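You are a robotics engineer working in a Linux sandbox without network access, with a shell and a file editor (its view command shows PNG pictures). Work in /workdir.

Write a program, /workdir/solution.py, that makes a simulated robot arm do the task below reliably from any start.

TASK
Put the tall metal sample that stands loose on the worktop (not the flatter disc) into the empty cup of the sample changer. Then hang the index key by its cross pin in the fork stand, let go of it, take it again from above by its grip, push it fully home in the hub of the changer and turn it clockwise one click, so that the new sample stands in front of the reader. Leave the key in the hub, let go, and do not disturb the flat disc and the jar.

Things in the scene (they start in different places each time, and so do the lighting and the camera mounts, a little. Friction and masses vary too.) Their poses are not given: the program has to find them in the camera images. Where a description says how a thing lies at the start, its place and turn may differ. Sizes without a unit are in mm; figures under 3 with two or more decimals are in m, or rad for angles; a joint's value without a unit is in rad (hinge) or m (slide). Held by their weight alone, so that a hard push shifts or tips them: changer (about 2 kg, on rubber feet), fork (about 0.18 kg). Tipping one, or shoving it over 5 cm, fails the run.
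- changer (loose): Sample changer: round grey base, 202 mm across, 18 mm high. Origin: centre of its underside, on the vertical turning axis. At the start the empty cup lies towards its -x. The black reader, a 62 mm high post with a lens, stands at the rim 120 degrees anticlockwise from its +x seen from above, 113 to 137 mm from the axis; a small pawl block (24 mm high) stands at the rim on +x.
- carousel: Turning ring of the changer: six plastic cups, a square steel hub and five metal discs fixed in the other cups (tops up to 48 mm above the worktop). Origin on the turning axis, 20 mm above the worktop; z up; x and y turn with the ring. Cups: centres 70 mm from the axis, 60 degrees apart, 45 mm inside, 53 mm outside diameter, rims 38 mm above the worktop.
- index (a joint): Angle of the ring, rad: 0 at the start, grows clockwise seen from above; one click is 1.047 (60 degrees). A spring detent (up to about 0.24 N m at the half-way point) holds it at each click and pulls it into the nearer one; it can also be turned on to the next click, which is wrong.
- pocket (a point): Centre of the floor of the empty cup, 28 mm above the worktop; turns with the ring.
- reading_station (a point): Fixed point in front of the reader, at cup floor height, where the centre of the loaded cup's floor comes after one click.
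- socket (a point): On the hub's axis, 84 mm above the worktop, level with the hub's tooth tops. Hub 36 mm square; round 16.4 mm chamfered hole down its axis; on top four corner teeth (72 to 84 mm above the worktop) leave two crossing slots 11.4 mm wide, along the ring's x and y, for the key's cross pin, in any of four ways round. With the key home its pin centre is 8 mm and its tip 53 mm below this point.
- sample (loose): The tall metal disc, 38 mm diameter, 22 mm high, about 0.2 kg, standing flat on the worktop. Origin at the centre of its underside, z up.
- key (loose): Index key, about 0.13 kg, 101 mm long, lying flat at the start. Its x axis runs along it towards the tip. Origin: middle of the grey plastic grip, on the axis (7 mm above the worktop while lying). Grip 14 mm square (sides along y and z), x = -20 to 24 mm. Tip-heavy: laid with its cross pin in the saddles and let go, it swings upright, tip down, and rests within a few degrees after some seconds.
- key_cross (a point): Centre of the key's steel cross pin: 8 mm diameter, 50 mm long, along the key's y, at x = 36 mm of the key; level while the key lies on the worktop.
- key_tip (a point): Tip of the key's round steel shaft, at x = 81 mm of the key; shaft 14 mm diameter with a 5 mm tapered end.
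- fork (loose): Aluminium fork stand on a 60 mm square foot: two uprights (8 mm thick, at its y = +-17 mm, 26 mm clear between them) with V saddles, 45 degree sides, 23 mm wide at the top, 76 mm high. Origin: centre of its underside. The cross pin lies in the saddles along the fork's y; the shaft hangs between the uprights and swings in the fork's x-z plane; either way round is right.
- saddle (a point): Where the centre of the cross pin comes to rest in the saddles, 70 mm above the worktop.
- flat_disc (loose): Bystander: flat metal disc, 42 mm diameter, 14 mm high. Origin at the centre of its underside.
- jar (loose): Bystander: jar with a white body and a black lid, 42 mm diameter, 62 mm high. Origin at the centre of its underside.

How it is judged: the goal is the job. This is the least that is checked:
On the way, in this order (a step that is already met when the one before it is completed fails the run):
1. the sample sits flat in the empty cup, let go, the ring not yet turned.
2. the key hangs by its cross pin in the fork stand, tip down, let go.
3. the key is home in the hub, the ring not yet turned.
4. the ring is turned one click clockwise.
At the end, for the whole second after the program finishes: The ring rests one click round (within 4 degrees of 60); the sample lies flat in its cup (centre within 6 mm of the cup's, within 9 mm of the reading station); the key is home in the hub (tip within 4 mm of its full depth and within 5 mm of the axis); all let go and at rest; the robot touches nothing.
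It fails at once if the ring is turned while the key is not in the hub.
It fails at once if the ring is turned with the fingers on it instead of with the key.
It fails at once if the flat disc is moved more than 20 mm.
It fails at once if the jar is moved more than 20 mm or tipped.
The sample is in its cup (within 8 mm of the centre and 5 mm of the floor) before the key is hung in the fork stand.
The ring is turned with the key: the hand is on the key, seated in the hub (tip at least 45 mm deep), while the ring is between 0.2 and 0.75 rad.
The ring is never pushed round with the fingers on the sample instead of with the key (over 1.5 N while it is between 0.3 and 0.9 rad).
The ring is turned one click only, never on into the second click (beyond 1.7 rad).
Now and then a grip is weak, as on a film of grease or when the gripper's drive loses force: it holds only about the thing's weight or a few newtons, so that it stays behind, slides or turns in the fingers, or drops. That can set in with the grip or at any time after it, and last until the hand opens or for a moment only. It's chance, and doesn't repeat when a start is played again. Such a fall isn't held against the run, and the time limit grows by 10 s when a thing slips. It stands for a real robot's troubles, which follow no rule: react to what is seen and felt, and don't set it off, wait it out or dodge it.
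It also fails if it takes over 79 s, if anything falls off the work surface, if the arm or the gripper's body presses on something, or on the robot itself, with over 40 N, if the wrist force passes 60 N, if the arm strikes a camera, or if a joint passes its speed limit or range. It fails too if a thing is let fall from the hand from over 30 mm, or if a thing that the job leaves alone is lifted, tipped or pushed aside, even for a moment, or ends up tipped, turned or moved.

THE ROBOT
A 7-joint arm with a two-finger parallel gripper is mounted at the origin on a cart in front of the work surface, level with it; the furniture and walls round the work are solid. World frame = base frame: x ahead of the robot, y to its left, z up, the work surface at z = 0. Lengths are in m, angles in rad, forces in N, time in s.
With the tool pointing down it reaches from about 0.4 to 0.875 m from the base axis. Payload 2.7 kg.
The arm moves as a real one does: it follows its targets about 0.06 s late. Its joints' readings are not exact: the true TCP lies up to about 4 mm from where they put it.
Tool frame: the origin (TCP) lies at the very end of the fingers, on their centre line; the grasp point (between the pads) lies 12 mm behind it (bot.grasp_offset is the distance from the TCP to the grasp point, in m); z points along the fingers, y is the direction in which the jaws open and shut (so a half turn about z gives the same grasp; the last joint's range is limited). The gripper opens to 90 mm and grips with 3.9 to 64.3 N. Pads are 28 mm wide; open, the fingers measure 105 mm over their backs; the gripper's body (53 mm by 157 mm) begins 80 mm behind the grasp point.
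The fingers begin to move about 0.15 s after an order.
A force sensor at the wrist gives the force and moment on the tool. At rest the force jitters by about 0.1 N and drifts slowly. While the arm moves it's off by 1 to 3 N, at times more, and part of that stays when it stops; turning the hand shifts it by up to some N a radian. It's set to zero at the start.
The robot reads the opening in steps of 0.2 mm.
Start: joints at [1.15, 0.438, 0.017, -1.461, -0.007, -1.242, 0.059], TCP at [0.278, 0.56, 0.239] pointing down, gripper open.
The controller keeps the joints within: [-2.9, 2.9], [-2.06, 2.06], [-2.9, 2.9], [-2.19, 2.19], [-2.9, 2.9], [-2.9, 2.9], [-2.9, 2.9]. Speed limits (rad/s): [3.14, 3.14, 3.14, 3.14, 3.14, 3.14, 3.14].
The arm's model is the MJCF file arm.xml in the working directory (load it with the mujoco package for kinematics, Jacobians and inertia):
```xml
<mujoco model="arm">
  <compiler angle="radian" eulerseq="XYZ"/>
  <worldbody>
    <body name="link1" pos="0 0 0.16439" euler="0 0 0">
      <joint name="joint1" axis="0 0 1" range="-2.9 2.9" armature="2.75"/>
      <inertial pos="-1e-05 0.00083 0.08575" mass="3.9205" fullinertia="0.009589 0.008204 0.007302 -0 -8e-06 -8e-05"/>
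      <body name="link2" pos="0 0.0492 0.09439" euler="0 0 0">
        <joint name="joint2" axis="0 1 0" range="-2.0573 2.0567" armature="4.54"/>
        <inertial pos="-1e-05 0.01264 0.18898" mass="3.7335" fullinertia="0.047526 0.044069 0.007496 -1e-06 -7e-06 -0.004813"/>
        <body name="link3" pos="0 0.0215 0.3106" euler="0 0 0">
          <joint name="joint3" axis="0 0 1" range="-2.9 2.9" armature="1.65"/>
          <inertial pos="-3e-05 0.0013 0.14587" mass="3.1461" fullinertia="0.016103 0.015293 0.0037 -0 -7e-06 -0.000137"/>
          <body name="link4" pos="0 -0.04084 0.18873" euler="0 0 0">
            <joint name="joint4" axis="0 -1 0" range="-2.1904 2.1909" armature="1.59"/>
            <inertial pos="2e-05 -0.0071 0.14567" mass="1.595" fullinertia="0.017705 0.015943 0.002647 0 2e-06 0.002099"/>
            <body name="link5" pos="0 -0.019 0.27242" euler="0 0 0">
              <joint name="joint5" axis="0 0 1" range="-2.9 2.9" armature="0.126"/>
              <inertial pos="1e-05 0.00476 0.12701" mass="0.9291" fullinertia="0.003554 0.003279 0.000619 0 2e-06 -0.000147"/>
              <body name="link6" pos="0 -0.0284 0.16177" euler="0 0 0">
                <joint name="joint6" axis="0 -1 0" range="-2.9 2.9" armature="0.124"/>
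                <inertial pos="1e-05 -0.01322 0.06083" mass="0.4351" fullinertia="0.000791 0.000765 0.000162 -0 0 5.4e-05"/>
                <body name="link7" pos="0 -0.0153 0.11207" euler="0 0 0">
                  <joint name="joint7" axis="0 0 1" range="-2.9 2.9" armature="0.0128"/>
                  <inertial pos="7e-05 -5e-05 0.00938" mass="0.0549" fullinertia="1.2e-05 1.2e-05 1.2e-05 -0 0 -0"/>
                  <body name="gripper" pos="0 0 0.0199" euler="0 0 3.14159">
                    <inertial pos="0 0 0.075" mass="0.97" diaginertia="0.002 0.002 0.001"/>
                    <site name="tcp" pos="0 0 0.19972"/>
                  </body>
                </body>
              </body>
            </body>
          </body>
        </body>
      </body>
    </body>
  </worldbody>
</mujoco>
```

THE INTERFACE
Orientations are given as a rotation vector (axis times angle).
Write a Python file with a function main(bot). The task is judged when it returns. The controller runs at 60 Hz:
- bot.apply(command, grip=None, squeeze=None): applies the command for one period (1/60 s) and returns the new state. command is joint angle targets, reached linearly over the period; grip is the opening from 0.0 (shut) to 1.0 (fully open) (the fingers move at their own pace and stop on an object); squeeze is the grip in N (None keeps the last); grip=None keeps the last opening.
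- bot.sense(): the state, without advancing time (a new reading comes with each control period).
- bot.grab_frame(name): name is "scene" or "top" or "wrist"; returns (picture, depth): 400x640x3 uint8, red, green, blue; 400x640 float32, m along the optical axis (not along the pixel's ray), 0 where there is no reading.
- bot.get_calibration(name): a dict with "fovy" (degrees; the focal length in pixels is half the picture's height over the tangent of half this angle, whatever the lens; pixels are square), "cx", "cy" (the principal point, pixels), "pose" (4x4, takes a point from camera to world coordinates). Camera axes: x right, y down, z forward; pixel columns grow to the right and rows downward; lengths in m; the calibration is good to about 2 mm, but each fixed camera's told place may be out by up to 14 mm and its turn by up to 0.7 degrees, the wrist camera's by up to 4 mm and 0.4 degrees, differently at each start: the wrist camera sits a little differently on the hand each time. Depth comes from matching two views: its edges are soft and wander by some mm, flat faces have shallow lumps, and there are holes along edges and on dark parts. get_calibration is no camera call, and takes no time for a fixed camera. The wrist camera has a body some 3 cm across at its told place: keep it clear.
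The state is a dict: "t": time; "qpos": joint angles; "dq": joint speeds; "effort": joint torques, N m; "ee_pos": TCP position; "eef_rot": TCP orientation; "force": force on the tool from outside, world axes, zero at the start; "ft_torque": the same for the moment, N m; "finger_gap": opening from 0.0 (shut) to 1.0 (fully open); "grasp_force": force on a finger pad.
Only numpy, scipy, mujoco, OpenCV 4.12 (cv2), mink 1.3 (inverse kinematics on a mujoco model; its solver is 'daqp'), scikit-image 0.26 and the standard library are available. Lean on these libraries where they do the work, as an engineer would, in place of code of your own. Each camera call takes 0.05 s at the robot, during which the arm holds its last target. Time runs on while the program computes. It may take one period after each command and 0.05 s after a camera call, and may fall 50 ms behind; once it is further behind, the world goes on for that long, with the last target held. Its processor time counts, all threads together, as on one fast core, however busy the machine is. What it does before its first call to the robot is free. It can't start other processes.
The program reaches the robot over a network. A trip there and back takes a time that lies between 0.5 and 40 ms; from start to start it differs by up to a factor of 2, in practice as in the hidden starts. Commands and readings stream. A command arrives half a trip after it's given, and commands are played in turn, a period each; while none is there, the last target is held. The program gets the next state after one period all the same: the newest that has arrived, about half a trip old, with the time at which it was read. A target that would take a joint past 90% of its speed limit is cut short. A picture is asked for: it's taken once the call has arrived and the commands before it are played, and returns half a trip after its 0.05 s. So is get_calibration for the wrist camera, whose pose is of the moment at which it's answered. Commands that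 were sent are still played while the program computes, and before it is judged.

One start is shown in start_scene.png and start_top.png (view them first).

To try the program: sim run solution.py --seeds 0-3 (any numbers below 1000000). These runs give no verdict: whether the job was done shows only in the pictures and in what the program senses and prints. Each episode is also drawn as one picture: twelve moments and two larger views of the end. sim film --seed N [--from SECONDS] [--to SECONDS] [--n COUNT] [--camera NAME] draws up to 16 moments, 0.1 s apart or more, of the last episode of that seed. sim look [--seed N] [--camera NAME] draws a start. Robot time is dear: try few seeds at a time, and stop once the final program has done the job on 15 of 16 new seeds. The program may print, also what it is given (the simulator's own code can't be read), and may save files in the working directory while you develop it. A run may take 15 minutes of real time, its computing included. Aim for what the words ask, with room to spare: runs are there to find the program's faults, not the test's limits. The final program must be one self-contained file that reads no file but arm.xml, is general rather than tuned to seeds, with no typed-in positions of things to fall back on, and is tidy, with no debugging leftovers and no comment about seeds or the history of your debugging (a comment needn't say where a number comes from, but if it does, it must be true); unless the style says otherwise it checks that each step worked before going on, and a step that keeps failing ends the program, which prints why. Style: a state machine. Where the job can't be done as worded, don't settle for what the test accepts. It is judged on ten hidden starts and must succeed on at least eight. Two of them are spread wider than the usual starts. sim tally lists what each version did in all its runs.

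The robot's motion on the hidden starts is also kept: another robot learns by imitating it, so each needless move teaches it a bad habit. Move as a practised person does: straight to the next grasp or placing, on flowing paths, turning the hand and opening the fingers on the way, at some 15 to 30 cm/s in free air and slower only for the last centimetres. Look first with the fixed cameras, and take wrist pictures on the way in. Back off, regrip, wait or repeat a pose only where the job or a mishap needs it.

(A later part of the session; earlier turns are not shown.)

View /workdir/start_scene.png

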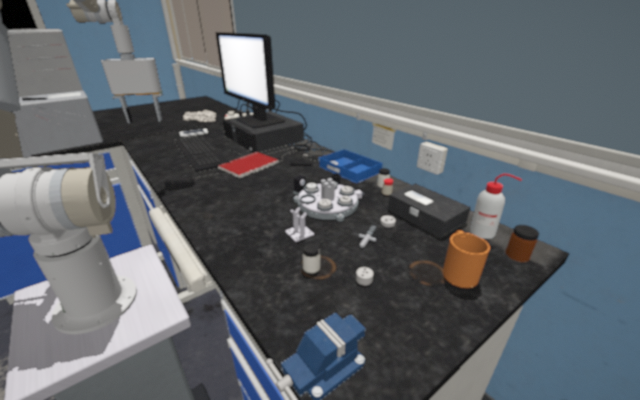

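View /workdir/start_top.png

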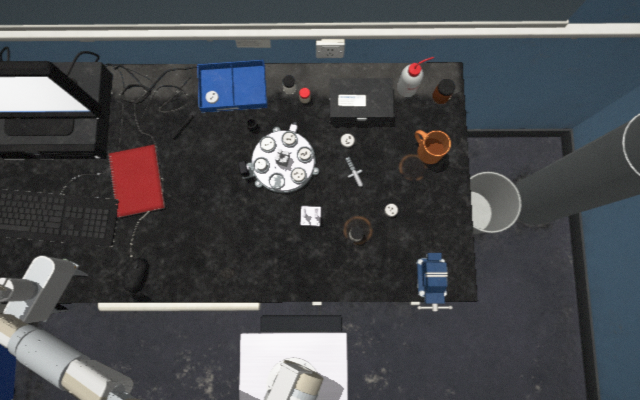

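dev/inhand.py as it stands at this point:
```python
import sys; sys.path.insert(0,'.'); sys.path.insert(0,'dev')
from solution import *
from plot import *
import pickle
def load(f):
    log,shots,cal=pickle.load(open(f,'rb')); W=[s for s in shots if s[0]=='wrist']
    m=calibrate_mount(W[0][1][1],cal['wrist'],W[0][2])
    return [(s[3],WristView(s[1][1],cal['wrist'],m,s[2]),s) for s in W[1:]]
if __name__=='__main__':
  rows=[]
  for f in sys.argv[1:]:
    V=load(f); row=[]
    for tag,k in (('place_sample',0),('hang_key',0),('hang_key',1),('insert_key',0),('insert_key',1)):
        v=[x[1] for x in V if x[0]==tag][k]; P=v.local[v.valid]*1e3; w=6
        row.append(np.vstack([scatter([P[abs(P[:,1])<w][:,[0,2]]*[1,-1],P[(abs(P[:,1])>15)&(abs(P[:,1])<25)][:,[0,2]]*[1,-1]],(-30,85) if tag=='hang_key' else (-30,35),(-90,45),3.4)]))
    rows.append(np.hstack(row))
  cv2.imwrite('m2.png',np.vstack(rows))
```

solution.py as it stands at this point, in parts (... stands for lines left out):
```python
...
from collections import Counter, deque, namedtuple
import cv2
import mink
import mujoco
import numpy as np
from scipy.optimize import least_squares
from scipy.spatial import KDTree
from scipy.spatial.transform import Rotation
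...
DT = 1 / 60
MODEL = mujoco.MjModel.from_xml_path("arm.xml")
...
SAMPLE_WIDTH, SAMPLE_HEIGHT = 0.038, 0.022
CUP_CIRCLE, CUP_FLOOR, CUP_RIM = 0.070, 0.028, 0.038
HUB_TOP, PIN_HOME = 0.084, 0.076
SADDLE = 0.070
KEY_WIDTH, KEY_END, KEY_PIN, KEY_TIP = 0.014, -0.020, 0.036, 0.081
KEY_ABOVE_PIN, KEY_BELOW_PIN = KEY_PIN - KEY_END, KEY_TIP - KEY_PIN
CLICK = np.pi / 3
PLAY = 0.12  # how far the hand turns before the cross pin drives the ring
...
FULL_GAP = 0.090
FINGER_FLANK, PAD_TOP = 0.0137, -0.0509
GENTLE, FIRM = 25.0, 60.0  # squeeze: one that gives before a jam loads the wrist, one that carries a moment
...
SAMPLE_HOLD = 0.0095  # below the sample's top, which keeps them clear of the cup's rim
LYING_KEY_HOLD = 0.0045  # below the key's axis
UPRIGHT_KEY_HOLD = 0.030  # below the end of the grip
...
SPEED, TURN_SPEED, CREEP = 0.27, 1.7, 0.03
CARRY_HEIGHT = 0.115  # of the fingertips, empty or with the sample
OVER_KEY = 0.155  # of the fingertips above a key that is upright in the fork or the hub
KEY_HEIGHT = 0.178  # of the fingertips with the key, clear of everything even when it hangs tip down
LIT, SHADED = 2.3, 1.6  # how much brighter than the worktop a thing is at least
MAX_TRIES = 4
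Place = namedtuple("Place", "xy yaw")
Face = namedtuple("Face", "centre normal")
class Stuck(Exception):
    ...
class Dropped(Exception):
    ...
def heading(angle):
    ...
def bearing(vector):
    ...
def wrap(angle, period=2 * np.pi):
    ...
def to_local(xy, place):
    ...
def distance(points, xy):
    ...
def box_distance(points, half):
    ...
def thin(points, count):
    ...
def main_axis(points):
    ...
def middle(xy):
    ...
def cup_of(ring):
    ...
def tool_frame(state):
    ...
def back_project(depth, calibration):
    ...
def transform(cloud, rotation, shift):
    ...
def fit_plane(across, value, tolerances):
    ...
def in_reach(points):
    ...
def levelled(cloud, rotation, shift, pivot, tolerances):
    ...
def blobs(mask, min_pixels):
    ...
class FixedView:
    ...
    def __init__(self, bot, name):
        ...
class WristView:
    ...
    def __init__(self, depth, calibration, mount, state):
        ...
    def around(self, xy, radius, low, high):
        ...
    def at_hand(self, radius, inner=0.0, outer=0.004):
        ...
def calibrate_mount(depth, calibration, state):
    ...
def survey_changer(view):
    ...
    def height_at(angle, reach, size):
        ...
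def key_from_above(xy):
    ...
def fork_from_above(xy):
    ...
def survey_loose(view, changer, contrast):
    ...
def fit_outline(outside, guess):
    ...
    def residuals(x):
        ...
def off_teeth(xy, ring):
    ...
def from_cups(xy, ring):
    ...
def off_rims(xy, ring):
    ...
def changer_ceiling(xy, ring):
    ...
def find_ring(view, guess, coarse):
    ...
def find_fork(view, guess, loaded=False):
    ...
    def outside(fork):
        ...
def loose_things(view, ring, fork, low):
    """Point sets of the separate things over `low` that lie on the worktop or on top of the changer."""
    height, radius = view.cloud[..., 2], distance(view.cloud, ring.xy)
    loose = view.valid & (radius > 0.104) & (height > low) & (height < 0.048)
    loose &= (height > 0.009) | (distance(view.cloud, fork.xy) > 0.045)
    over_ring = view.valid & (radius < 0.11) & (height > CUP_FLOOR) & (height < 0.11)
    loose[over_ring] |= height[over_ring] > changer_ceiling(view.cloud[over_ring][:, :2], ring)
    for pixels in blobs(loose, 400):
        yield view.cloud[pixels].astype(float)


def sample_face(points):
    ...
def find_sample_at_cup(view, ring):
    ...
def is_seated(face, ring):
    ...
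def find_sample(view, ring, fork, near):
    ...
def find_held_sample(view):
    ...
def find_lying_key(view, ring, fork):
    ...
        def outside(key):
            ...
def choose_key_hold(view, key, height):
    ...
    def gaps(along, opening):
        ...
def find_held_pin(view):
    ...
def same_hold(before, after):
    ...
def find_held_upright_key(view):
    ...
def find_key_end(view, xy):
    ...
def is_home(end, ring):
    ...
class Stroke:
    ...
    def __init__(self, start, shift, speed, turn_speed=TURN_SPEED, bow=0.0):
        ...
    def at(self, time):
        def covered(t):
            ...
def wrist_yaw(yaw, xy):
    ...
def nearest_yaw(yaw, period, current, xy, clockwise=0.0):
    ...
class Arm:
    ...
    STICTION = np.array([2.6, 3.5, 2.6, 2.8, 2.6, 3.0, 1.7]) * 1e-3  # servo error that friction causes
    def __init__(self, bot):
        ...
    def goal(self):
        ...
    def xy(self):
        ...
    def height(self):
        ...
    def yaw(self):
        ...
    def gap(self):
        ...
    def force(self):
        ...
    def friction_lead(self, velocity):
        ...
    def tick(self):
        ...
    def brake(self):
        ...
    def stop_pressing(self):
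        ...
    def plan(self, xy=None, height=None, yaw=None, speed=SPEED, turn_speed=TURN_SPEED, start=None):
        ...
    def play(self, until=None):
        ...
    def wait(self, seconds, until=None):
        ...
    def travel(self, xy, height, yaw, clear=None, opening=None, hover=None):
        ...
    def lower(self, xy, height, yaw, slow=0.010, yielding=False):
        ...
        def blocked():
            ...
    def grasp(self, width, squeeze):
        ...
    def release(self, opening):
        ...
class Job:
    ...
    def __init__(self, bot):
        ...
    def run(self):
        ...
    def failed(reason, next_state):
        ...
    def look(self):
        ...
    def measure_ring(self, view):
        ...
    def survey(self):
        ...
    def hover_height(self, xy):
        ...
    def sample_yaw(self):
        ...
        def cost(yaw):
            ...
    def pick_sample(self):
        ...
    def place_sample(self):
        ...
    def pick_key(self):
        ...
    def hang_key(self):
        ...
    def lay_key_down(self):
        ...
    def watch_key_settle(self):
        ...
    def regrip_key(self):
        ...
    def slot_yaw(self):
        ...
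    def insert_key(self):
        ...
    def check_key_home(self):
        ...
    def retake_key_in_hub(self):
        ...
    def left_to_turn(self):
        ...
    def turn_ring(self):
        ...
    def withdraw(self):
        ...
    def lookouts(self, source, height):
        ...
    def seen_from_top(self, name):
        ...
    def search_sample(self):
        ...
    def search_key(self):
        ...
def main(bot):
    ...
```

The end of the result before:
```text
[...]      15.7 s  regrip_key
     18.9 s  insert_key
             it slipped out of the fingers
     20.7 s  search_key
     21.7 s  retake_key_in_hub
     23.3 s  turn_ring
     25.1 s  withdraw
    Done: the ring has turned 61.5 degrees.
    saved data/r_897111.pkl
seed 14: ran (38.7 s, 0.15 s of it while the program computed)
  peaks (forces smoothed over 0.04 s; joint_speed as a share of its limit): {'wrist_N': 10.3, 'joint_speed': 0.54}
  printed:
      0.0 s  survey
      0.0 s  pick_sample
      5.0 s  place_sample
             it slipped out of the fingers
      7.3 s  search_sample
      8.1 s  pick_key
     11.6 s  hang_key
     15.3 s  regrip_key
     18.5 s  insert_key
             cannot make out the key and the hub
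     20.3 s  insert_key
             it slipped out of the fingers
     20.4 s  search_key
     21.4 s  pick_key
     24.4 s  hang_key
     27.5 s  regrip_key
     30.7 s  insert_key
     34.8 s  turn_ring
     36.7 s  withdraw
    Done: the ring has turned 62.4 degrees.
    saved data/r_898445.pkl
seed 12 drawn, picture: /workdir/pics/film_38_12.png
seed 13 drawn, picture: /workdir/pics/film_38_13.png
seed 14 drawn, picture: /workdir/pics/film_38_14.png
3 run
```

```bash
cd /workdir; python - <<'E'
import sys,glob; sys.path.insert(0,'/workdir'); sys.path.insert(0,'/workdir/dev')
from inhand import *
np.set_printoptions(precision=1,suppress=True)
v=[x[1] for x in load('data/r_879315.pkl') if x[0]=='pick_key'][0]; k,h=find_lying_key(v,Place(np.array([.6,.5]),0),Place(np.array([0,0.]),0))
p=v.around(k.xy,.05,h-.002,.1); l=to_local(p[:,:2],k); m=(abs(l[:,1])>.0095)&(l[:,0]<.028); print(np.c_[l,p[:,2]][m]*1e3)
r=[]
for f in ('data/r_898303.pkl','data/r_898445.pkl'):
    V=load(f); r.append(np.hstack([[x for x in V if x[0]==t][-1][2][1][0][...,::-1] for t in('lookouts','pick_key')]))
cv2.imwrite('m.png',np.vstack(r))
E
```

View /workdir/m.png

```text
[]
```

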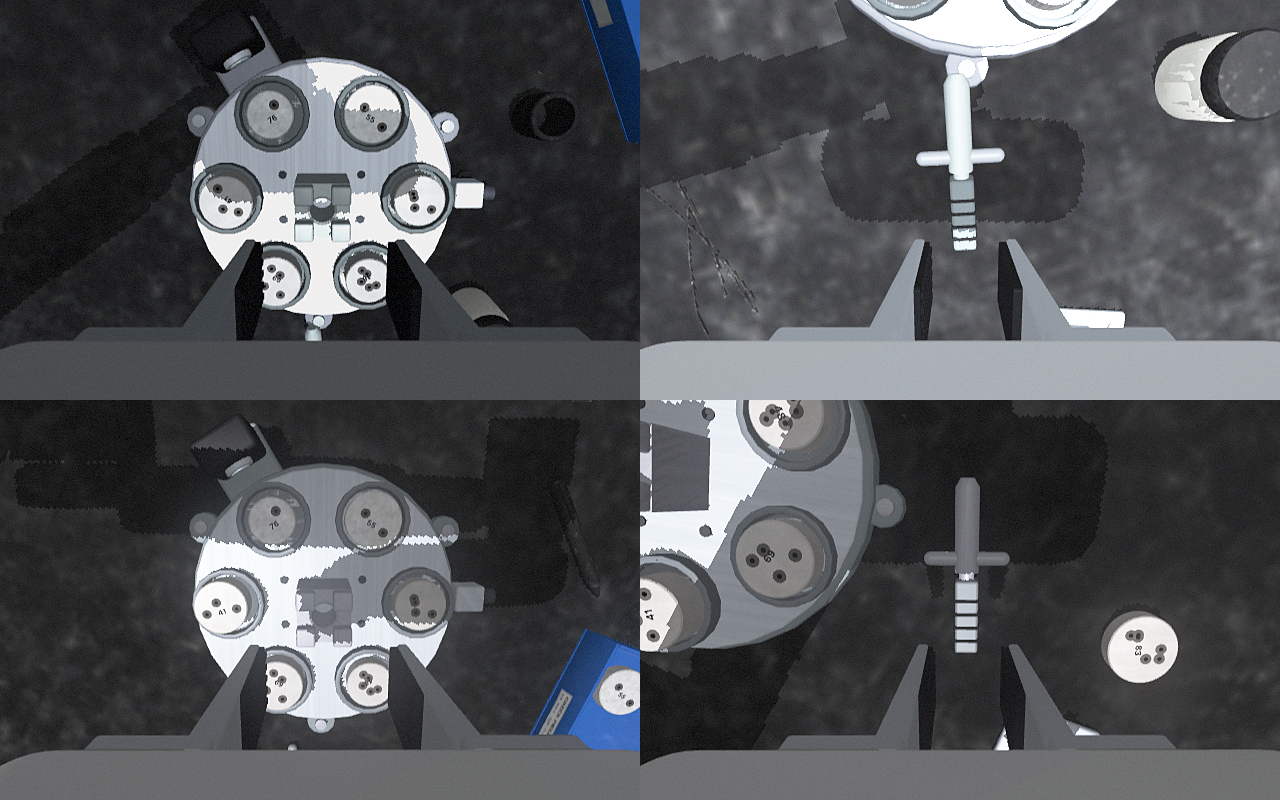

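```bash
cd /workdir; rm dev/fault.json; python - <<'E'
s=open('solution.py').read()
a="loose = view.valid & (radius > 0.104) & (height > low) & (height < 0.048)"
assert a in s; s=s.replace(a,"loose = view.valid & in_reach(view.cloud) & (radius > 0.104) & (height > low) & (height < 0.048)")
open('solution.py','w').write(s)
import sys,glob; sys.path.insert(0,'/workdir'); sys.path.insert(0,'/workdir/dev')
from inhand import *
np.set_printoptions(precision=1,suppress=True)
for f in glob.glob('data/r_*'):
    v=[x[1] for x in load(f) if x[0]=='pick_key'][0]; k,h=find_lying_key(v,Place(np.array([.6,.5]),0),Place(np.array([0,0.]),0))
    p=v.around(k.xy,.05,h-.002,.1); l=to_local(p[:,:2],k); m=(abs(l[:,1])>.0095)&(l[:,0]<.028); print(f,m.sum(),np.c_[l,p[:,2]][m][:5]*1e3)
E
cat solution.py | sed -n '1,420p'
```

```bash
cd /workdir; sed -n '/^# -* the job/,$p' solution.py
```

```text
data/r_879315.pkl 0 []
data/r_898303.pkl 4 [[-6.4 25.5  5.7]
 [-6.4 24.9  5.9]
 [-6.2 24.2  6.4]
 [-9.7 19.4  5.6]]
data/r_898445.pkl 1 [[-13.7 -29.7   6.1]]
data/r_891699.pkl 0 []
data/r_897111.pkl 0 []
data/r_883017.pkl 2 [[-14.7 -21.1   5.9]
 [-24.4 -19.4   6.1]]
"""Load the sample changer, then index it one click with the key.

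A state machine (class Job) sits on three layers: perception (fixed cameras for a coarse
survey, wrist depth for the last millimetres), overlapping Cartesian strokes, and mink IK.
Lengths are in m, angles in rad, forces in N.
"""
from collections import Counter, deque, namedtuple

import cv2
import mink
import mujoco
import numpy as np
from scipy.optimize import least_squares
from scipy.spatial import KDTree
from scipy.spatial.transform import Rotation

cv2.setNumThreads(1)
DT = 1 / 60
MODEL = mujoco.MjModel.from_xml_path("arm.xml")

# Things
SAMPLE_WIDTH, SAMPLE_HEIGHT = 0.038, 0.022
CUP_CIRCLE, CUP_FLOOR, CUP_RIM = 0.070, 0.028, 0.038
HUB_TOP, PIN_HOME = 0.084, 0.076
SADDLE = 0.070
KEY_WIDTH, KEY_END, KEY_PIN, KEY_TIP = 0.014, -0.020, 0.036, 0.081
KEY_ABOVE_PIN, KEY_BELOW_PIN = KEY_PIN - KEY_END, KEY_TIP - KEY_PIN
CLICK = np.pi / 3
PLAY = 0.12  # how far the hand turns before the cross pin drives the ring

# Hand (the flank and the top of the pads, in the tool frame, were measured with the wrist camera)
FULL_GAP = 0.090
FINGER_FLANK, PAD_TOP = 0.0137, -0.0509
GENTLE, FIRM = 25.0, 60.0  # squeeze: one that gives before a jam loads the wrist, one that carries a moment

# Where the fingertips hold things
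SAMPLE_HOLD = 0.0095  # below the sample's top, which keeps them clear of the cup's rim
LYING_KEY_HOLD = 0.0045  # below the key's axis
UPRIGHT_KEY_HOLD = 0.030  # below the end of the grip

# Motion
SPEED, TURN_SPEED, CREEP = 0.27, 1.7, 0.03
CARRY_HEIGHT = 0.115  # of the fingertips, empty or with the sample
OVER_KEY = 0.155  # of the fingertips above a key that is upright in the fork or the hub
KEY_HEIGHT = 0.178  # of the fingertips with the key, clear of everything even when it hangs tip down

LIT, SHADED = 2.3, 1.6  # how much brighter than the worktop a thing is at least
MAX_TRIES = 4

Place = namedtuple("Place", "xy yaw")
Face = namedtuple("Face", "centre normal")


class Stuck(Exception):
    """The job cannot go on."""


class Dropped(Exception):
    """The held thing has left the fingers."""


# ---------------------------------------------------------------- geometry

def heading(angle):
    return np.array([np.cos(angle), np.sin(angle)])


def bearing(vector):
    return np.arctan2(vector[1], vector[0])


def wrap(angle, period=2 * np.pi):
    return (angle + period / 2) % period - period / 2


def to_local(xy, place):
    """Points on the worktop, in the frame of a place."""
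    c, s = heading(place.yaw)
    return (xy - place.xy) @ np.array([[c, -s], [s, c]])


def distance(points, xy):
    return np.hypot(points[..., 0] - xy[0], points[..., 1] - xy[1])


def box_distance(points, half):
    """Signed distance from a box centred on the origin."""
    q = np.abs(points) - half
    return np.linalg.norm(np.maximum(q, 0), axis=-1) + np.minimum(q.max(axis=-1), 0)


def thin(points, count):
    return points[::max(1, len(points) // count)]


def main_axis(points):
    return np.linalg.eigh(np.cov(points.T))[1][:, -1]


def middle(xy):
    """Centre of the smallest rectangle round the points."""
    return np.array(cv2.minAreaRect(np.float32(xy))[0])


def cup_of(ring):
    """Centre of the cup that is empty at the start."""
    return ring.xy - CUP_CIRCLE * heading(ring.yaw)


def tool_frame(state):
    return Rotation.from_rotvec(state["eef_rot"]).as_matrix(), np.asarray(state["ee_pos"])


# ---------------------------------------------------------------- pictures

def back_project(depth, calibration):
    """Camera-frame point of every pixel."""
    rows, columns = depth.shape
    focal = rows / 2 / np.tan(np.radians(calibration["fovy"]) / 2)
    u = ((np.arange(columns) - calibration["cx"]) / focal).astype(np.float32)
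    v = ((np.arange(rows) - calibration["cy"]) / focal).astype(np.float32)
    return cv2.merge([depth * u, depth * v[:, None], depth])


def transform(cloud, rotation, shift):
    return cv2.transform(cloud, np.c_[rotation, shift])


def fit_plane(across, value, tolerances):
    """Slopes and offset of value over `across`, shedding outliers at each tolerance."""
    terms = np.c_[across, np.ones(len(value))]
    plane = np.r_[np.zeros(terms.shape[1] - 1), np.median(value)]
    for tolerance in tolerances:
        near = np.abs(value - terms @ plane) < tolerance
        if near.sum() < 10:
            break
        plane = np.linalg.lstsq(terms[near], value[near], rcond=None)[0]
    return plane


def in_reach(points):
    radius = np.hypot(points[..., 0], points[..., 1])
    return (radius > 0.35) & (radius < 0.9) & (points[..., 0] > 0.25)


def levelled(cloud, rotation, shift, pivot, tolerances):
    """World cloud, tilted about `pivot` and lowered until the worktop is at z = 0.

    Also returns how far it was lowered."""
    sparse = cloud[::6, ::6].reshape(-1, 3)
    sparse = sparse[sparse[:, 2] > 0] @ rotation.T + shift
    sparse = sparse[in_reach(sparse) & (np.abs(sparse[:, 2]) < 2.5 * tolerances[0])]
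    if len(sparse) < 100:
        raise Stuck("the camera does not see the worktop")
    slope_x, slope_y, level = fit_plane(sparse[:, :2] - pivot[:2], sparse[:, 2], tolerances)
    tilt = Rotation.from_rotvec([-slope_y, slope_x, 0]).as_matrix()
    return transform(cloud, tilt @ rotation, tilt @ (shift - pivot) + pivot - [0, 0, level]), level


def blobs(mask, min_pixels):
    """Connected parts of a mask, each as a tuple of pixel indices."""
    _, labels, stats, _ = cv2.connectedComponentsWithStats(mask.astype(np.uint8))
    for label, (x, y, w, h, area) in enumerate(stats):
        if label and area >= min_pixels:
            rows, columns = np.nonzero(labels[y:y + h, x:x + w] == label)
            yield rows + y, columns + x


class FixedView:
    """A picture from a fixed camera, levelled on the worktop."""

    def __init__(self, bot, name):
        picture, depth = bot.grab_frame(name)
        calibration = bot.get_calibration(name)
        pose = calibration["pose"]
        depth = np.where(depth > 0, depth, cv2.medianBlur(depth, 5))
        self.cloud, _ = levelled(back_project(depth, calibration), pose[:3, :3], pose[:3, 3],
                                 pose[:3, 3], (0.016, 0.008, 0.005))
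        self.pixel_size = depth * np.tan(np.radians(calibration["fovy"]) / 2) / (len(depth) / 2)
        self.height = cv2.medianBlur(np.ascontiguousarray(self.cloud[..., 2]), 3)
        self.valid = (depth > 0) & in_reach(self.cloud) & (self.height > -0.02)
        grey = np.minimum(np.minimum(picture[..., 0], picture[..., 1]), picture[..., 2])
        self.contrast = self.valid * grey / np.median(grey[self.valid & (self.height < 0.005)])


class WristView:
    """A wrist depth picture, in the tool frame and in the world with the worktop at z = 0.

    The world points are placed relative to the TCP as the joints report it, so the joints'
    errors cancel for a target near the hand; `floor` is the worktop's height in those terms."""

    def __init__(self, depth, calibration, mount, state):
        rotation, tcp = tool_frame(state)
        self.local = transform(back_project(depth, calibration), mount[:3, :3], mount[:3, 3])
        kernel = np.ones((3, 3), np.uint8)
        spread = cv2.dilate(depth, kernel) - cv2.erode(np.where(depth > 0, depth, 9), kernel)
        x, y, z = cv2.split(self.local)
        between_fingers = np.abs(y) < state["finger_gap"] * FULL_GAP / 2 - 0.002
        off_hand = (z > 0.008) | ((z > -0.07) & (between_fingers | (x > FINGER_FLANK + 0.004)))
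        usable = (depth > 0) & (spread < 0.008) & off_hand
        self.valid = usable & (cv2.boxFilter(usable.astype(np.uint8), -1, (3, 3), normalize=False) >= 5)
        self.cloud, self.floor = levelled(back_project(depth, calibration), rotation @ mount[:3, :3],
                                          rotation @ mount[:3, 3] + tcp, tcp, (0.005, 0.002))

    def around(self, xy, radius, low, high):
        """World points between two heights, within a radius of a spot."""
        height = self.cloud[..., 2]
        points = self.cloud[self.valid & (height > low) & (height < high)]
        return points[distance(points, xy) < radius].astype(float)

    def at_hand(self, radius, inner=0.0, outer=0.004):
        """Tool-frame points near the TCP, between two distances from the jaws' middle plane."""
        aside = np.abs(self.local[..., 1])
        points = self.local[self.valid & (aside >= inner) & (aside < outer)]
        return points[np.hypot(points[:, 0], points[:, 2]) < radius].astype(float)


def calibrate_mount(depth, calibration, state):
    """The wrist camera's pose on the hand, corrected by its view of the open fingers (None if unclear)."""
    rotation, tcp = tool_frame(state)
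    mount = np.eye(4)
    mount[:3, :3] = rotation.T @ calibration["pose"][:3, :3]
    mount[:3, 3] = rotation.T @ (calibration["pose"][:3, 3] - tcp)
    cloud = transform(back_project(depth, calibration), mount[:3, :3], mount[:3, 3])
    x, y, z = cloud[(depth > 0) & (cloud[..., 2] < 0)].T

    pads = (z > -0.042) & (z < -0.012) & (np.abs(x) < 0.006)
    left, right = np.median(y[pads & (y > 0.035)]), np.median(y[pads & (y < -0.035)])
    centre = (left + right) / 2
    behind_pad = np.abs(y - centre) - (left - right) / 2
    flanks = (z > -0.075) & (z < -0.030) & (behind_pad > 0.0048) & (behind_pad < 0.0078)
    roll, flank = fit_plane(y[flanks] - centre, x[flanks], (0.0015, 0.0007))
    steps = (np.abs(z - PAD_TOP) < 0.007) & (np.abs(behind_pad - 0.0015) < 0.0005)
    pad_top = np.median(z[steps & (np.abs(x - flank + FINGER_FLANK) < 0.007)])

    error = np.array([flank - FINGER_FLANK, centre, pad_top - PAD_TOP])
    if not np.linalg.norm(error) < 0.010:
        return None
    unroll = Rotation.from_rotvec([0, 0, roll]).as_matrix()
    mount[:3, :3] = unroll @ mount[:3, :3]
    mount[:3, 3] = unroll @ (mount[:3, 3] - error)
    return mount


# ---------------------------------------------------------------- coarse survey (top camera)

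def survey_changer(view):
    """The largest bright disc; its turn is the one that explains the reader, pawl and empty cup."""
    bright = (view.contrast > LIT) & (view.height > 0.015) & (view.height < 0.1)
    solid = cv2.morphologyEx(bright.astype(np.uint8), cv2.MORPH_CLOSE, np.ones((7, 7), np.uint8))
    for contour in cv2.findContours(solid, cv2.RETR_EXTERNAL, cv2.CHAIN_APPROX_SIMPLE)[0]:
        cv2.drawContours(solid, [contour], 0, 1, cv2.FILLED)
    radius = cv2.distanceTransform(solid, cv2.DIST_L2, 5) * view.pixel_size
    if radius.max() < 0.07:
        raise Stuck("the changer is not in sight")
    xy = view.cloud[radius > radius.max() - 0.006][:, :2].mean(axis=0).astype(float)
    points = view.cloud[view.valid]
    points = points[distance(points, xy) < 0.14]
    hub = points[(points[:, 2] > 0.065) & (distance(points, xy) < 0.045)]
    if len(hub) > 20:
        xy = hub[:, :2].mean(axis=0).astype(float)

    def height_at(angle, reach, size):
        heights = points[distance(points, xy + reach * heading(angle)) < size, 2]
        return heights.mean() if len(heights) else 0.0

    angles = np.radians(np.arange(0, 360, 4))
    cups = np.array([height_at(a, CUP_CIRCLE, 0.018) for a in angles])
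    pawl = np.array([min(height_at(a, 0.112, 0.008), 0.024) for a in angles])
    reader = np.array([min(height_at(a, 0.125, 0.012), 0.062) for a in angles])
    sixth = len(angles) // 6
    filled = sum(np.roll(cups, -k * sixth) for k in (0, 1, 2, 4, 5))
    score = filled - 3 * np.roll(cups, -3 * sixth) + pawl + np.roll(reader, -2 * sixth)
    return Place(xy, wrap(angles[np.argmax(score)]))


def key_from_above(xy):
    """Place of a lying key from its outline: the cross pin is off-centre towards the tip."""
    centre, axis = xy.mean(axis=0), main_axis(xy)
    along, across = to_local(xy, Place(centre, bearing(axis))).T
    arms = np.abs(across) > 0.013
    if arms.sum() < 3:
        return None
    pin = np.median(along[arms])
    towards_tip = np.sign(pin - (along.min() + along.max()) / 2)
    return Place(centre + axis * (pin - towards_tip * KEY_PIN), bearing(axis * towards_tip))


def fork_from_above(xy):
    """Place of the fork from points on its uprights, which spread most along its y."""
    return Place(middle(xy), bearing(main_axis(xy)) + np.pi / 2) if len(xy) > 8 else None


def survey_loose(view, changer, contrast):
    """Places of the fork, key and sample among the bright things that stand on the bare worktop.

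    The sizes expected are those of the blurred outlines, a little over the true ones."""
    best = {}
    everything = view.cloud[view.valid]
    for pixels in blobs((view.contrast > contrast) & (distance(view.cloud, changer.xy) > 0.106), 60):
        points = view.cloud[pixels].astype(float)
        xy, height = np.median(points[:, :2], axis=0), np.median(points[:, 2])
        nearby = everything[distance(everything, xy) < 0.04]
        surround = nearby[distance(nearby, xy) > 0.028, 2]
        if height > 0.03 or len(surround) == 0:
            continue
        pixel = np.median(view.pixel_size[pixels])
        size = 2 * pixel * np.sqrt(len(points) / np.pi)
        short, long = np.sort(cv2.minAreaRect(np.float32(pixels).T)[1]) * pixel
        disc = (long - short) / 0.006, np.median(surround) / 0.004
        readings = [
            ("sample", Place(xy, 0.0), ((size - 0.0413) / 0.002, (height - 0.019) / 0.003, *disc)),
            ("flat disc", Place(xy, 0.0), ((size - 0.0453) / 0.002, (height - 0.011) / 0.003, *disc)),
            ("key", key_from_above(points[:, :2]),
             ((size - 0.046) / 0.004, (long - 0.096) / 0.007, (height - 0.010) / 0.004)),
            ("fork", fork_from_above(nearby[(nearby[:, 2] > 0.04) & (distance(nearby, xy) < 0.03), :2]),
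             ((size - 0.070) / 0.005, (long - short) / 0.010))]
        misfit, name, place = min((np.linalg.norm(m), name, place) for name, place, m in readings if place)
        if misfit < best.get(name, (4.0,))[0]:
            best[name] = misfit, place
    return {name: place for name, (_, place) in best.items()}


# ---------------------------------------------------------------- fine fits (wrist camera)

def fit_outline(outside, guess):
    """The place that brings points seen on top faces furthest inside those faces' outline.

    `outside(place)` gives each point's signed distance from the outline."""
    def residuals(x):
        return np.logaddexp(0, outside(Place(guess.xy + x[:2] * 1e-3, guess.yaw + x[2] * 0.03)) * 1e3 + 1)

    x = least_squares(residuals, np.zeros(3), loss="cauchy", f_scale=2.0, ftol=1e-4, max_nfev=15).x
    place = Place(guess.xy + x[:2] * 1e-3, guess.yaw + x[2] * 0.03)
    return place, np.mean(outside(place) < 0.001)


def off_teeth(xy, ring):
    return box_distance(np.abs(to_local(xy, ring)) - 0.01185, 0.00615)


def from_cups(xy, ring):
    """Distance from the centre of the nearest cup."""
    offset = xy - ring.xy
    angle = wrap(bearing(offset.T) - ring.yaw, CLICK)
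    radius = np.hypot(*offset.T)
    return np.hypot(radius * np.cos(angle) - CUP_CIRCLE, radius * np.sin(angle))


def off_rims(xy, ring):
    return np.abs(from_cups(xy, ring) - 0.0245) - 0.002


def changer_ceiling(xy, ring):
    """A height just over the changer's own parts (plate, rims, discs, hub) at each point."""
    cups = from_cups(xy, ring)
    hub = box_distance(to_local(xy, ring), 0.018) < 0.003
    tops = [HUB_TOP, CUP_FLOOR + SAMPLE_HEIGHT, CUP_RIM]
    return np.select([hub, cups < 0.0225, cups < 0.030], tops, CUP_FLOOR) + 0.003


def find_ring(view, guess, coarse):
    """Axis and turn of the ring (within a quarter turn of the guess) from the hub's teeth and the cups' rims."""
    teeth = thin(view.around(guess.xy, 0.045 if coarse else 0.032, HUB_TOP - 0.003, HUB_TOP + 0.003), 400)[:, :2]
    if len(teeth) < 60:
        return None
    centre = middle(teeth) if coarse else guess.xy
    rims = thin(view.around(centre, 0.1, CUP_RIM - 0.002, CUP_RIM + 0.002), 900)[:, :2]
    if len(rims) < 100:
        return None
    turns = [Place(centre, yaw) for yaw in guess.yaw + np.radians(np.arange(-90, 90, 2))]
    ring = max(turns, key=lambda r: np.mean(off_teeth(teeth[::3], r) < 0) + np.mean(off_rims(rims[::3], r) < 0))
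    rims = rims[off_rims(rims, ring) < 0.002]
    ring, share = fit_outline(lambda r: np.r_[off_teeth(teeth, r), off_rims(rims, r)], ring)
    return ring if share > 0.7 and len(rims) > 60 else None


def find_fork(view, guess, loaded=False):
    """The fork, from the tops of its two uprights (and the cross pin on them, if it is loaded)."""
    tops = thin(view.around(guess.xy, 0.05, 0.066, 0.079), 400)[:, :2]
    if len(tops) < 60:
        return None

    def outside(fork):
        local = to_local(tops, fork)
        uprights = box_distance(np.abs(local) - [0, 0.017], [0.0135, 0.004])
        return np.minimum(uprights, box_distance(local, [0.007, 0.031])) if loaded else uprights

    fork, share = fit_outline(outside, guess if loaded else fork_from_above(tops))
    return fork if share > 0.8 and np.ptp(to_local(tops, fork)[:, 1]) > 0.03 else None


def loose_things(view, ring, fork, low):
    """Point sets of the separate things over `low` that lie on the worktop or on top of the changer."""
    height, radius = view.cloud[..., 2], distance(view.cloud, ring.xy)
    loose = view.valid & in_reach(view.cloud) & (radius > 0.104) & (height > low) & (height < 0.048)
    loose &= (height > 0.009) | (distance(view.cloud, fork.xy) > 0.045)
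    over_ring = view.valid & (radius < 0.11) & (height > CUP_FLOOR) & (height < 0.11)
    loose[over_ring] |= height[over_ring] > changer_ceiling(view.cloud[over_ring][:, :2], ring)
    for pixels in blobs(loose, 400):
        yield view.cloud[pixels].astype(float)


def sample_face(points):
    """The sample's top face, if that is what most of these points lie on."""
    if len(points) < 300:
        return None
    points = thin(points, 800)
    mean = points.mean(axis=0)
    offsets = points - mean
    plane = fit_plane(offsets[:, :2], offsets[:, 2], (0.006, 0.003, 0.002))
    top = offsets[np.abs(offsets[:, :2] @ plane[:2] + plane[2] - offsets[:, 2]) < 0.002, :2]
    if len(top) < 0.6 * len(points):
        return None
    centre, radius = cv2.minEnclosingCircle(np.float32(top))
    filled = cv2.contourArea(cv2.convexHull(np.float32(top))) / (np.pi * radius ** 2)
    normal = np.r_[-plane[:2], 1] / np.hypot(np.hypot(*plane[:2]), 1)
    if abs(2 * radius - SAMPLE_WIDTH) > 0.005 or filled < 0.7 or normal[2] < 0.8:
        return None
    return Face(mean + np.r_[centre, plane @ [*centre, 1]], normal)
```

```text
# ---------------------------------------------------------------- the job

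class Job:
    """Each state does one step, checks it, and returns the next state (None when done).

    survey > pick_sample > place_sample > pick_key > hang_key > regrip_key > insert_key > turn_ring > withdraw
    Mishaps lead through search_sample, search_key, lay_key_down or retake_key_in_hub back into that line."""

    def __init__(self, bot):
        self.bot = bot
        self.arm = Arm(bot)
        self.ring = self.fork = self.key = self.sample = None
        self.ring_start = None  # the ring's yaw before the click, once it has been seen from close by
        self.play = PLAY
        self.sample_tilt_axis = None
        self.survey_error = None  # from the top camera's places to the wrist camera's
        self.loaded = self.hung = False
        self.obstacles = self.calibration = self.mount = None

    def run(self):
        state, tries = self.survey, Counter()
        while state:
            name = state.__name__
            tries[name] += 1
            if tries[name] > MAX_TRIES:
                raise Stuck(f"the step {name} keeps failing")
            print(f"{self.arm.state['t']:5.1f} s  {name}")
            try:
                state = state()
            except Dropped:
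                state = self.failed("it slipped out of the fingers",
                                    self.search_key if self.loaded else self.search_sample)

    @staticmethod
    def failed(reason, next_state):
        print(f"         {reason}")
        return next_state

    def look(self):
        _, depth = self.bot.grab_frame("wrist")
        view = WristView(depth, self.calibration, self.mount, self.bot.sense())
        self.arm.floor = view.floor
        return view

    def measure_ring(self, view):
        ring = find_ring(view, self.ring, coarse=self.ring_start is None)
        if ring:
            self.ring = ring
            if self.ring_start is None:
                self.ring_start = ring.yaw
        return ring is not None

    def survey(self):
        top = FixedView(self.bot, "top")
        self.ring = survey_changer(top)
        found = survey_loose(top, self.ring, SHADED) | survey_loose(top, self.ring, LIT)
        missing = {"sample", "key", "fork"} - set(found)
        if missing:
            return self.failed(f"not in sight: {', '.join(sorted(missing))}", self.survey)
        self.sample, self.key, self.fork = found["sample"], found["key"], found["fork"]
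        self.obstacles = top.cloud[top.valid & (top.height > 0.010)]
        _, depth = self.bot.grab_frame("wrist")
        self.calibration = self.bot.get_calibration("wrist")
        self.mount = calibrate_mount(depth, self.calibration, self.bot.sense())
        if self.mount is None:
            return self.failed("the wrist camera does not see the fingers where they should be", self.survey)
        return self.pick_sample

    def hover_height(self, xy):
        """How low the hand may come for its picture of a thing whose place is still rough."""
        near = self.obstacles[distance(self.obstacles, xy) < 0.06, 2]
        return np.clip(near.max(initial=0.0) + 0.015, 0.09, CARRY_HEIGHT)

    # The sample

    def sample_yaw(self):
        """The yaw that needs least turning among those that leave the hand room round the sample."""
        xy = self.sample.xy
        if self.sample_tilt_axis is not None:
            return nearest_yaw(self.sample_tilt_axis + np.pi / 2, np.pi, self.arm.yaw, xy)
        reach = distance(self.obstacles, xy)
        near = self.obstacles[(reach > 0.027) & (reach < 0.11)]
        hand = np.where(near[:, 2:] > 0.085, [0.027, 0.079], [0.014, 0.036])

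        def cost(yaw):
            room = box_distance(to_local(near[:, :2], Place(xy, yaw)), hand).min(initial=0.015)
            return 0.3 * abs(yaw - self.arm.yaw) + abs(yaw - self.ring.yaw) - 200 * room

        return min(bearing(xy) + np.radians(np.arange(-120, 121, 10)), key=cost)

    def pick_sample(self):
        arm = self.arm
        hover = self.hover_height(self.sample.xy)
        arm.travel(self.sample.xy, CARRY_HEIGHT, self.sample_yaw(), opening=0.052, hover=hover)
        face = find_sample(self.look(), self.ring, self.fork, self.sample.xy)
        if face is None or distance(face.centre, self.sample.xy) > 0.045:
            return self.failed("the sample is not where it was seen", self.search_sample)
        if self.survey_error is None:
            self.survey_error = face.centre[:2] - self.sample.xy
            self.ring, self.key, self.fork = (Place(place.xy + self.survey_error, place.yaw)
                                              for place in (self.ring, self.key, self.fork))
            self.obstacles[:, :2] += self.survey_error
        self.sample = Place(face.centre[:2], 0.0)
        hold = face.centre - SAMPLE_HOLD * face.normal
        if arm.lower(hold[:2], hold[2], arm.yaw, slow=0.012) > 0.003:
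            return self.failed("the fingers met something", self.search_sample)
        if not arm.grasp(SAMPLE_WIDTH, GENTLE):
            return self.failed("no hold on the sample", self.search_sample)
        return self.place_sample

    def place_sample(self):
        arm = self.arm
        # The camera faces the hub, with the hand already turning towards the key.
        yaw = np.clip((arm.yaw + wrist_yaw(self.key.yaw, self.key.xy)) / 2, self.ring.yaw - 0.7, self.ring.yaw + 0.7)
        arm.travel(cup_of(self.ring), CARRY_HEIGHT, yaw)
        view = self.look()
        held = find_held_sample(view)
        if held is None or not self.measure_ring(view):
            return self.failed("cannot make out the sample and its cup", self.place_sample)
        underside = held.centre + SAMPLE_HEIGHT * held.normal
        lowest = underside[2] + SAMPLE_WIDTH / 2 * np.hypot(*held.normal[:2])
        xy = cup_of(self.ring) - (held.centre[0] + underside[0]) / 2 * heading(yaw)
        if arm.lower(xy, max(CUP_FLOOR + lowest, CUP_RIM + 0.0015), yaw, slow=0.014) > 0.003:
            face = find_sample_at_cup(self.look(), self.ring)
            if face is None or face.centre[2] > CUP_RIM + SAMPLE_HEIGHT - 0.003:
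                return self.failed("the sample caught on the rim", self.place_sample)
        arm.release(0.048)
        if not is_seated(find_sample_at_cup(self.look(), self.ring), self.ring):
            return self.failed("the sample is not flat in its cup", self.search_sample)
        self.loaded = True
        return self.pick_key

    # The key

    def pick_key(self):
        """Take the lying key by its grip, tip on the camera's side so that the cross pin stays in view."""
        arm = self.arm
        hover = self.hover_height(self.key.xy)
        arm.travel(self.key.xy, CARRY_HEIGHT, wrist_yaw(self.key.yaw, self.key.xy), opening=0.028, hover=hover)
        view = self.look()
        key, height = find_lying_key(view, self.ring, self.fork)
        if key is None:
            return self.failed("the key is not where it was seen", self.search_key)
        self.key, turn = key, wrap(key.yaw - arm.yaw)
        if abs(turn) > 0.3:
            return self.failed("the key lies another way round", self.pick_key)
        xy, arm.opening, nearby = choose_key_hold(view, key, height)
        height -= LYING_KEY_HOLD
        if arm.lower(xy, height, arm.yaw + turn, slow=max(0.012, nearby + 0.005 - height)) > 0.005:
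            return self.failed("the fingers met something", self.search_key)
        if not arm.grasp(KEY_WIDTH, FIRM):
            return self.failed("no hold on the key", self.search_key)
        return self.hang_key

    def hang_key(self):
        """Lay the cross pin in the saddles, wherever the key has come to lie in the fingers."""
        arm = self.arm
        yaw = nearest_yaw(self.fork.yaw, np.pi, arm.yaw, self.fork.xy)
        arm.travel(self.fork.xy - KEY_PIN * heading(yaw), KEY_HEIGHT, yaw)
        view = self.look()
        pin, fork = find_held_pin(view), find_fork(view, self.fork)
        if pin is None:
            return self.failed("cannot see the cross pin", self.lay_key_down)
        if fork is None:
            return self.failed("cannot make out the fork", self.hang_key)
        self.fork = fork
        yaw += wrap(fork.yaw - yaw, np.pi)
        short = arm.lower(fork.xy - pin[0] * heading(yaw), SADDLE + pin[1] + 0.0005, yaw)
        if short > 0.004 or not same_hold(view, self.look()):
            return self.failed("the cross pin is not in the saddles", self.hang_key)
        arm.release(0.034)
        return self.regrip_key

    def lay_key_down(self):
        arm = self.arm
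        arm.travel(self.key.xy, KEY_HEIGHT, wrist_yaw(self.key.yaw, self.key.xy))
        arm.lower(self.key.xy, KEY_WIDTH / 2 - LYING_KEY_HOLD, arm.yaw, slow=0.1)
        arm.release(0.034)
        return self.search_key

    def watch_key_settle(self):
        """End of the hanging key's grip once it has stopped swinging, or None."""
        previous, unseen = None, 0
        for _ in range(50):
            view = self.look()
            end = find_key_end(view, self.fork.xy)
            unseen = unseen + 1 if end is None else 0
            if unseen > 6:
                break
            if end is not None and previous is not None and np.linalg.norm(end - previous) < 0.0015:
                self.fork = find_fork(view, self.fork, loaded=True) or self.fork
                if distance(end, self.fork.xy) < 0.014 and abs(end[2] - SADDLE - KEY_ABOVE_PIN) < 0.004:
                    return end
            previous = end
            self.arm.wait(0.05)
        return None

    def regrip_key(self):
        """Take the hanging key with the jaws along its swing, so that they square it up."""
        arm = self.arm
        roomy = bearing(self.ring.xy) + CLICK / 2  # the yaw that leaves the wrist most room for the click
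        yaw = nearest_yaw(self.fork.yaw + np.pi / 2, np.pi, np.clip(roomy, arm.yaw - 0.5, arm.yaw + 0.5), self.fork.xy)
        arm.travel(self.fork.xy, OVER_KEY, yaw, clear=0.12, opening=0.046)
        end = self.watch_key_settle()
        if end is None:
            return self.failed("the key does not hang in the fork", self.search_key)
        self.hung = True
        yaw += wrap(self.fork.yaw + np.pi / 2 - yaw, np.pi)
        xy = self.fork.xy + heading(yaw) * (heading(yaw) @ (end[:2] - self.fork.xy))
        if arm.lower(xy, end[2] - UPRIGHT_KEY_HOLD, yaw, slow=0.006) > 0.005 or not arm.grasp(KEY_WIDTH, GENTLE):
            return self.failed("no hold on the hanging key", self.regrip_key)
        return self.insert_key

    def slot_yaw(self):
        """The nearest yaw that lines the cross pin up with a slot and leaves room for the click."""
        return nearest_yaw(self.ring.yaw, np.pi / 2, self.arm.yaw, self.ring.xy, CLICK + PLAY)

    def insert_key(self):
        arm = self.arm
        arm.travel(self.ring.xy, KEY_HEIGHT, self.slot_yaw(), clear=0.145)
        view = self.look()
        end, tip = find_held_upright_key(view)
        if end is None or not self.measure_ring(view):
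            return self.failed("cannot make out the key and the hub", self.insert_key)
        if abs(tip[0] - end[0]) > 0.003:
            arm.squeeze = 8  # lets the hole straighten a key that has turned in the fingers
        yaw = arm.yaw + wrap(self.ring.yaw - arm.yaw, np.pi / 2)
        home = PIN_HOME - KEY_BELOW_PIN + tip[1]
        arm.lower(self.ring.xy - tip[0] * heading(yaw), home - 0.001, yaw, slow=0.055, yielding=True)
        return self.check_key_home()

    def check_key_home(self):
        end = find_key_end(self.look(), self.ring.xy)
        if is_home(end, self.ring):
            return self.turn_ring
        if end is not None and end[2] < HUB_TOP + KEY_ABOVE_PIN + 0.008:
            return self.failed("the key is in the hole but not home", self.retake_key_in_hub)
        return self.failed("the key missed the hole", self.insert_key)

    def retake_key_in_hub(self):
        """A fresh hold on a key that stands in the hub, and a push to send it home."""
        arm = self.arm
        arm.release(0.034)
        if distance(arm.xy, self.ring.xy) > 0.008:
            arm.travel(self.ring.xy, KEY_HEIGHT, self.slot_yaw(), clear=0.145)
        view = self.look()
        end = find_key_end(view, self.ring.xy)
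        if end is None or not self.measure_ring(view):
            return self.failed("the key is not in the hub", self.search_key)
        short = arm.lower(self.ring.xy, end[2] - UPRIGHT_KEY_HOLD, self.slot_yaw())
        if short > 0.005 or not arm.grasp(KEY_WIDTH, GENTLE):
            return self.failed("no hold on the key", self.retake_key_in_hub)
        if is_home(end, self.ring):
            return self.turn_ring
        arm.lower(arm.xy, PIN_HOME + KEY_ABOVE_PIN - UPRIGHT_KEY_HOLD - 0.001, arm.yaw, slow=0.03, yielding=True)
        return self.check_key_home()

    # The click

    def left_to_turn(self):
        return self.ring.yaw - (self.ring_start - CLICK)

    def turn_ring(self):
        arm = self.arm
        arm.squeeze = FIRM
        start, left = arm.yaw, self.left_to_turn()
        in_slot = start + wrap(self.ring.yaw - start, np.pi / 2)
        arm.plan(yaw=in_slot - left - np.sign(left) * self.play, turn_speed=1.0)
        if arm.play(until=lambda: arm.gap > KEY_WIDTH + 0.0025):
            # The grip is prising the jaws open: bring the hand back in line with the ring before letting go.
            arm.brake()
            arm.wait(0.25)
            self.measure_ring(self.look())
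            arm.plan(yaw=in_slot - (left - self.left_to_turn()), turn_speed=1.0)
            arm.play()
            return self.failed("the key turned in the fingers", self.retake_key_in_hub)
        arm.release(0.034)
        view = self.look()
        if not self.measure_ring(view) or abs(self.left_to_turn()) > np.radians(2.8):
            self.play += np.clip(np.sign(left) * self.left_to_turn(), -0.04, 0.04)
            return self.failed("the ring is not at its click", self.retake_key_in_hub)
        if not is_home(find_key_end(view, self.ring.xy), self.ring):
            return self.failed("the key is no longer home", self.retake_key_in_hub)
        return self.withdraw

    def withdraw(self):
        self.arm.plan(height=OVER_KEY, speed=0.2)
        self.arm.play()
        print(f"Done: the ring has turned {np.degrees(self.ring_start - self.ring.yaw):.1f} degrees.")

    # Finding a thing again

    def lookouts(self, source, height):
        """Wrist pictures from where the hand is, then from over `source`, the changer and a spot well beside it."""
        arm = self.arm
        arm.release(0.052)
        arm.plan(height=max(height, arm.height))
        arm.play()
        yield self.look()
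        for spot in (source, self.ring.xy, 0.55 * heading(bearing(self.ring.xy) - 0.7)):
            # Stopping short of the spot puts it in the part of the picture that the fingers leave free.
            yaw = nearest_yaw(arm.yaw, np.pi, arm.yaw, spot)
            xy = spot - 0.06 * heading(yaw)
            arm.travel(xy * max(1, 0.42 / np.hypot(*xy)), KEY_HEIGHT, yaw)
            yield self.look()

    def seen_from_top(self, name):
        top = FixedView(self.bot, "top")
        place = survey_loose(top, self.ring, LIT).get(name) or survey_loose(top, self.ring, SHADED).get(name)
        if place and self.survey_error is not None:
            return Place(place.xy + self.survey_error, place.yaw)
        return place

    def search_sample(self):
        for view in self.lookouts(self.sample.xy, CARRY_HEIGHT):
            face = find_sample(view, self.ring, self.fork, self.arm.xy)
            if face and distance(face.centre, self.ring.xy) < 0.11:
                self.measure_ring(view)
            if is_seated(face, self.ring):
                self.loaded = True
                return self.pick_key
            self.sample = Place(face.centre[:2], 0.0) if face else self.seen_from_top("sample")
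            # A tilted sample is taken across its level diameter.
            self.sample_tilt_axis = bearing(face.normal) + np.pi / 2 if face and face.normal[2] < 0.99 else None
            if self.sample:
                return self.pick_sample
        raise Stuck("the sample is nowhere to be seen standing on a flat face")

    def search_key(self):
        for view in self.lookouts(self.fork.xy, OVER_KEY):
            if find_key_end(view, self.fork.xy) is not None:
                return self.regrip_key
            if self.hung and find_key_end(view, self.ring.xy) is not None:
                return self.retake_key_in_hub
            key = find_lying_key(view, self.ring, self.fork)[0] or self.seen_from_top("key")
            if key:
                self.key = key
                return self.pick_key
        raise Stuck("the key is nowhere to be seen in a place where it can be taken")


def main(bot):
    try:
        Job(bot).run()
    except Stuck as reason:
        print(f"Stopped: {reason}.")
```

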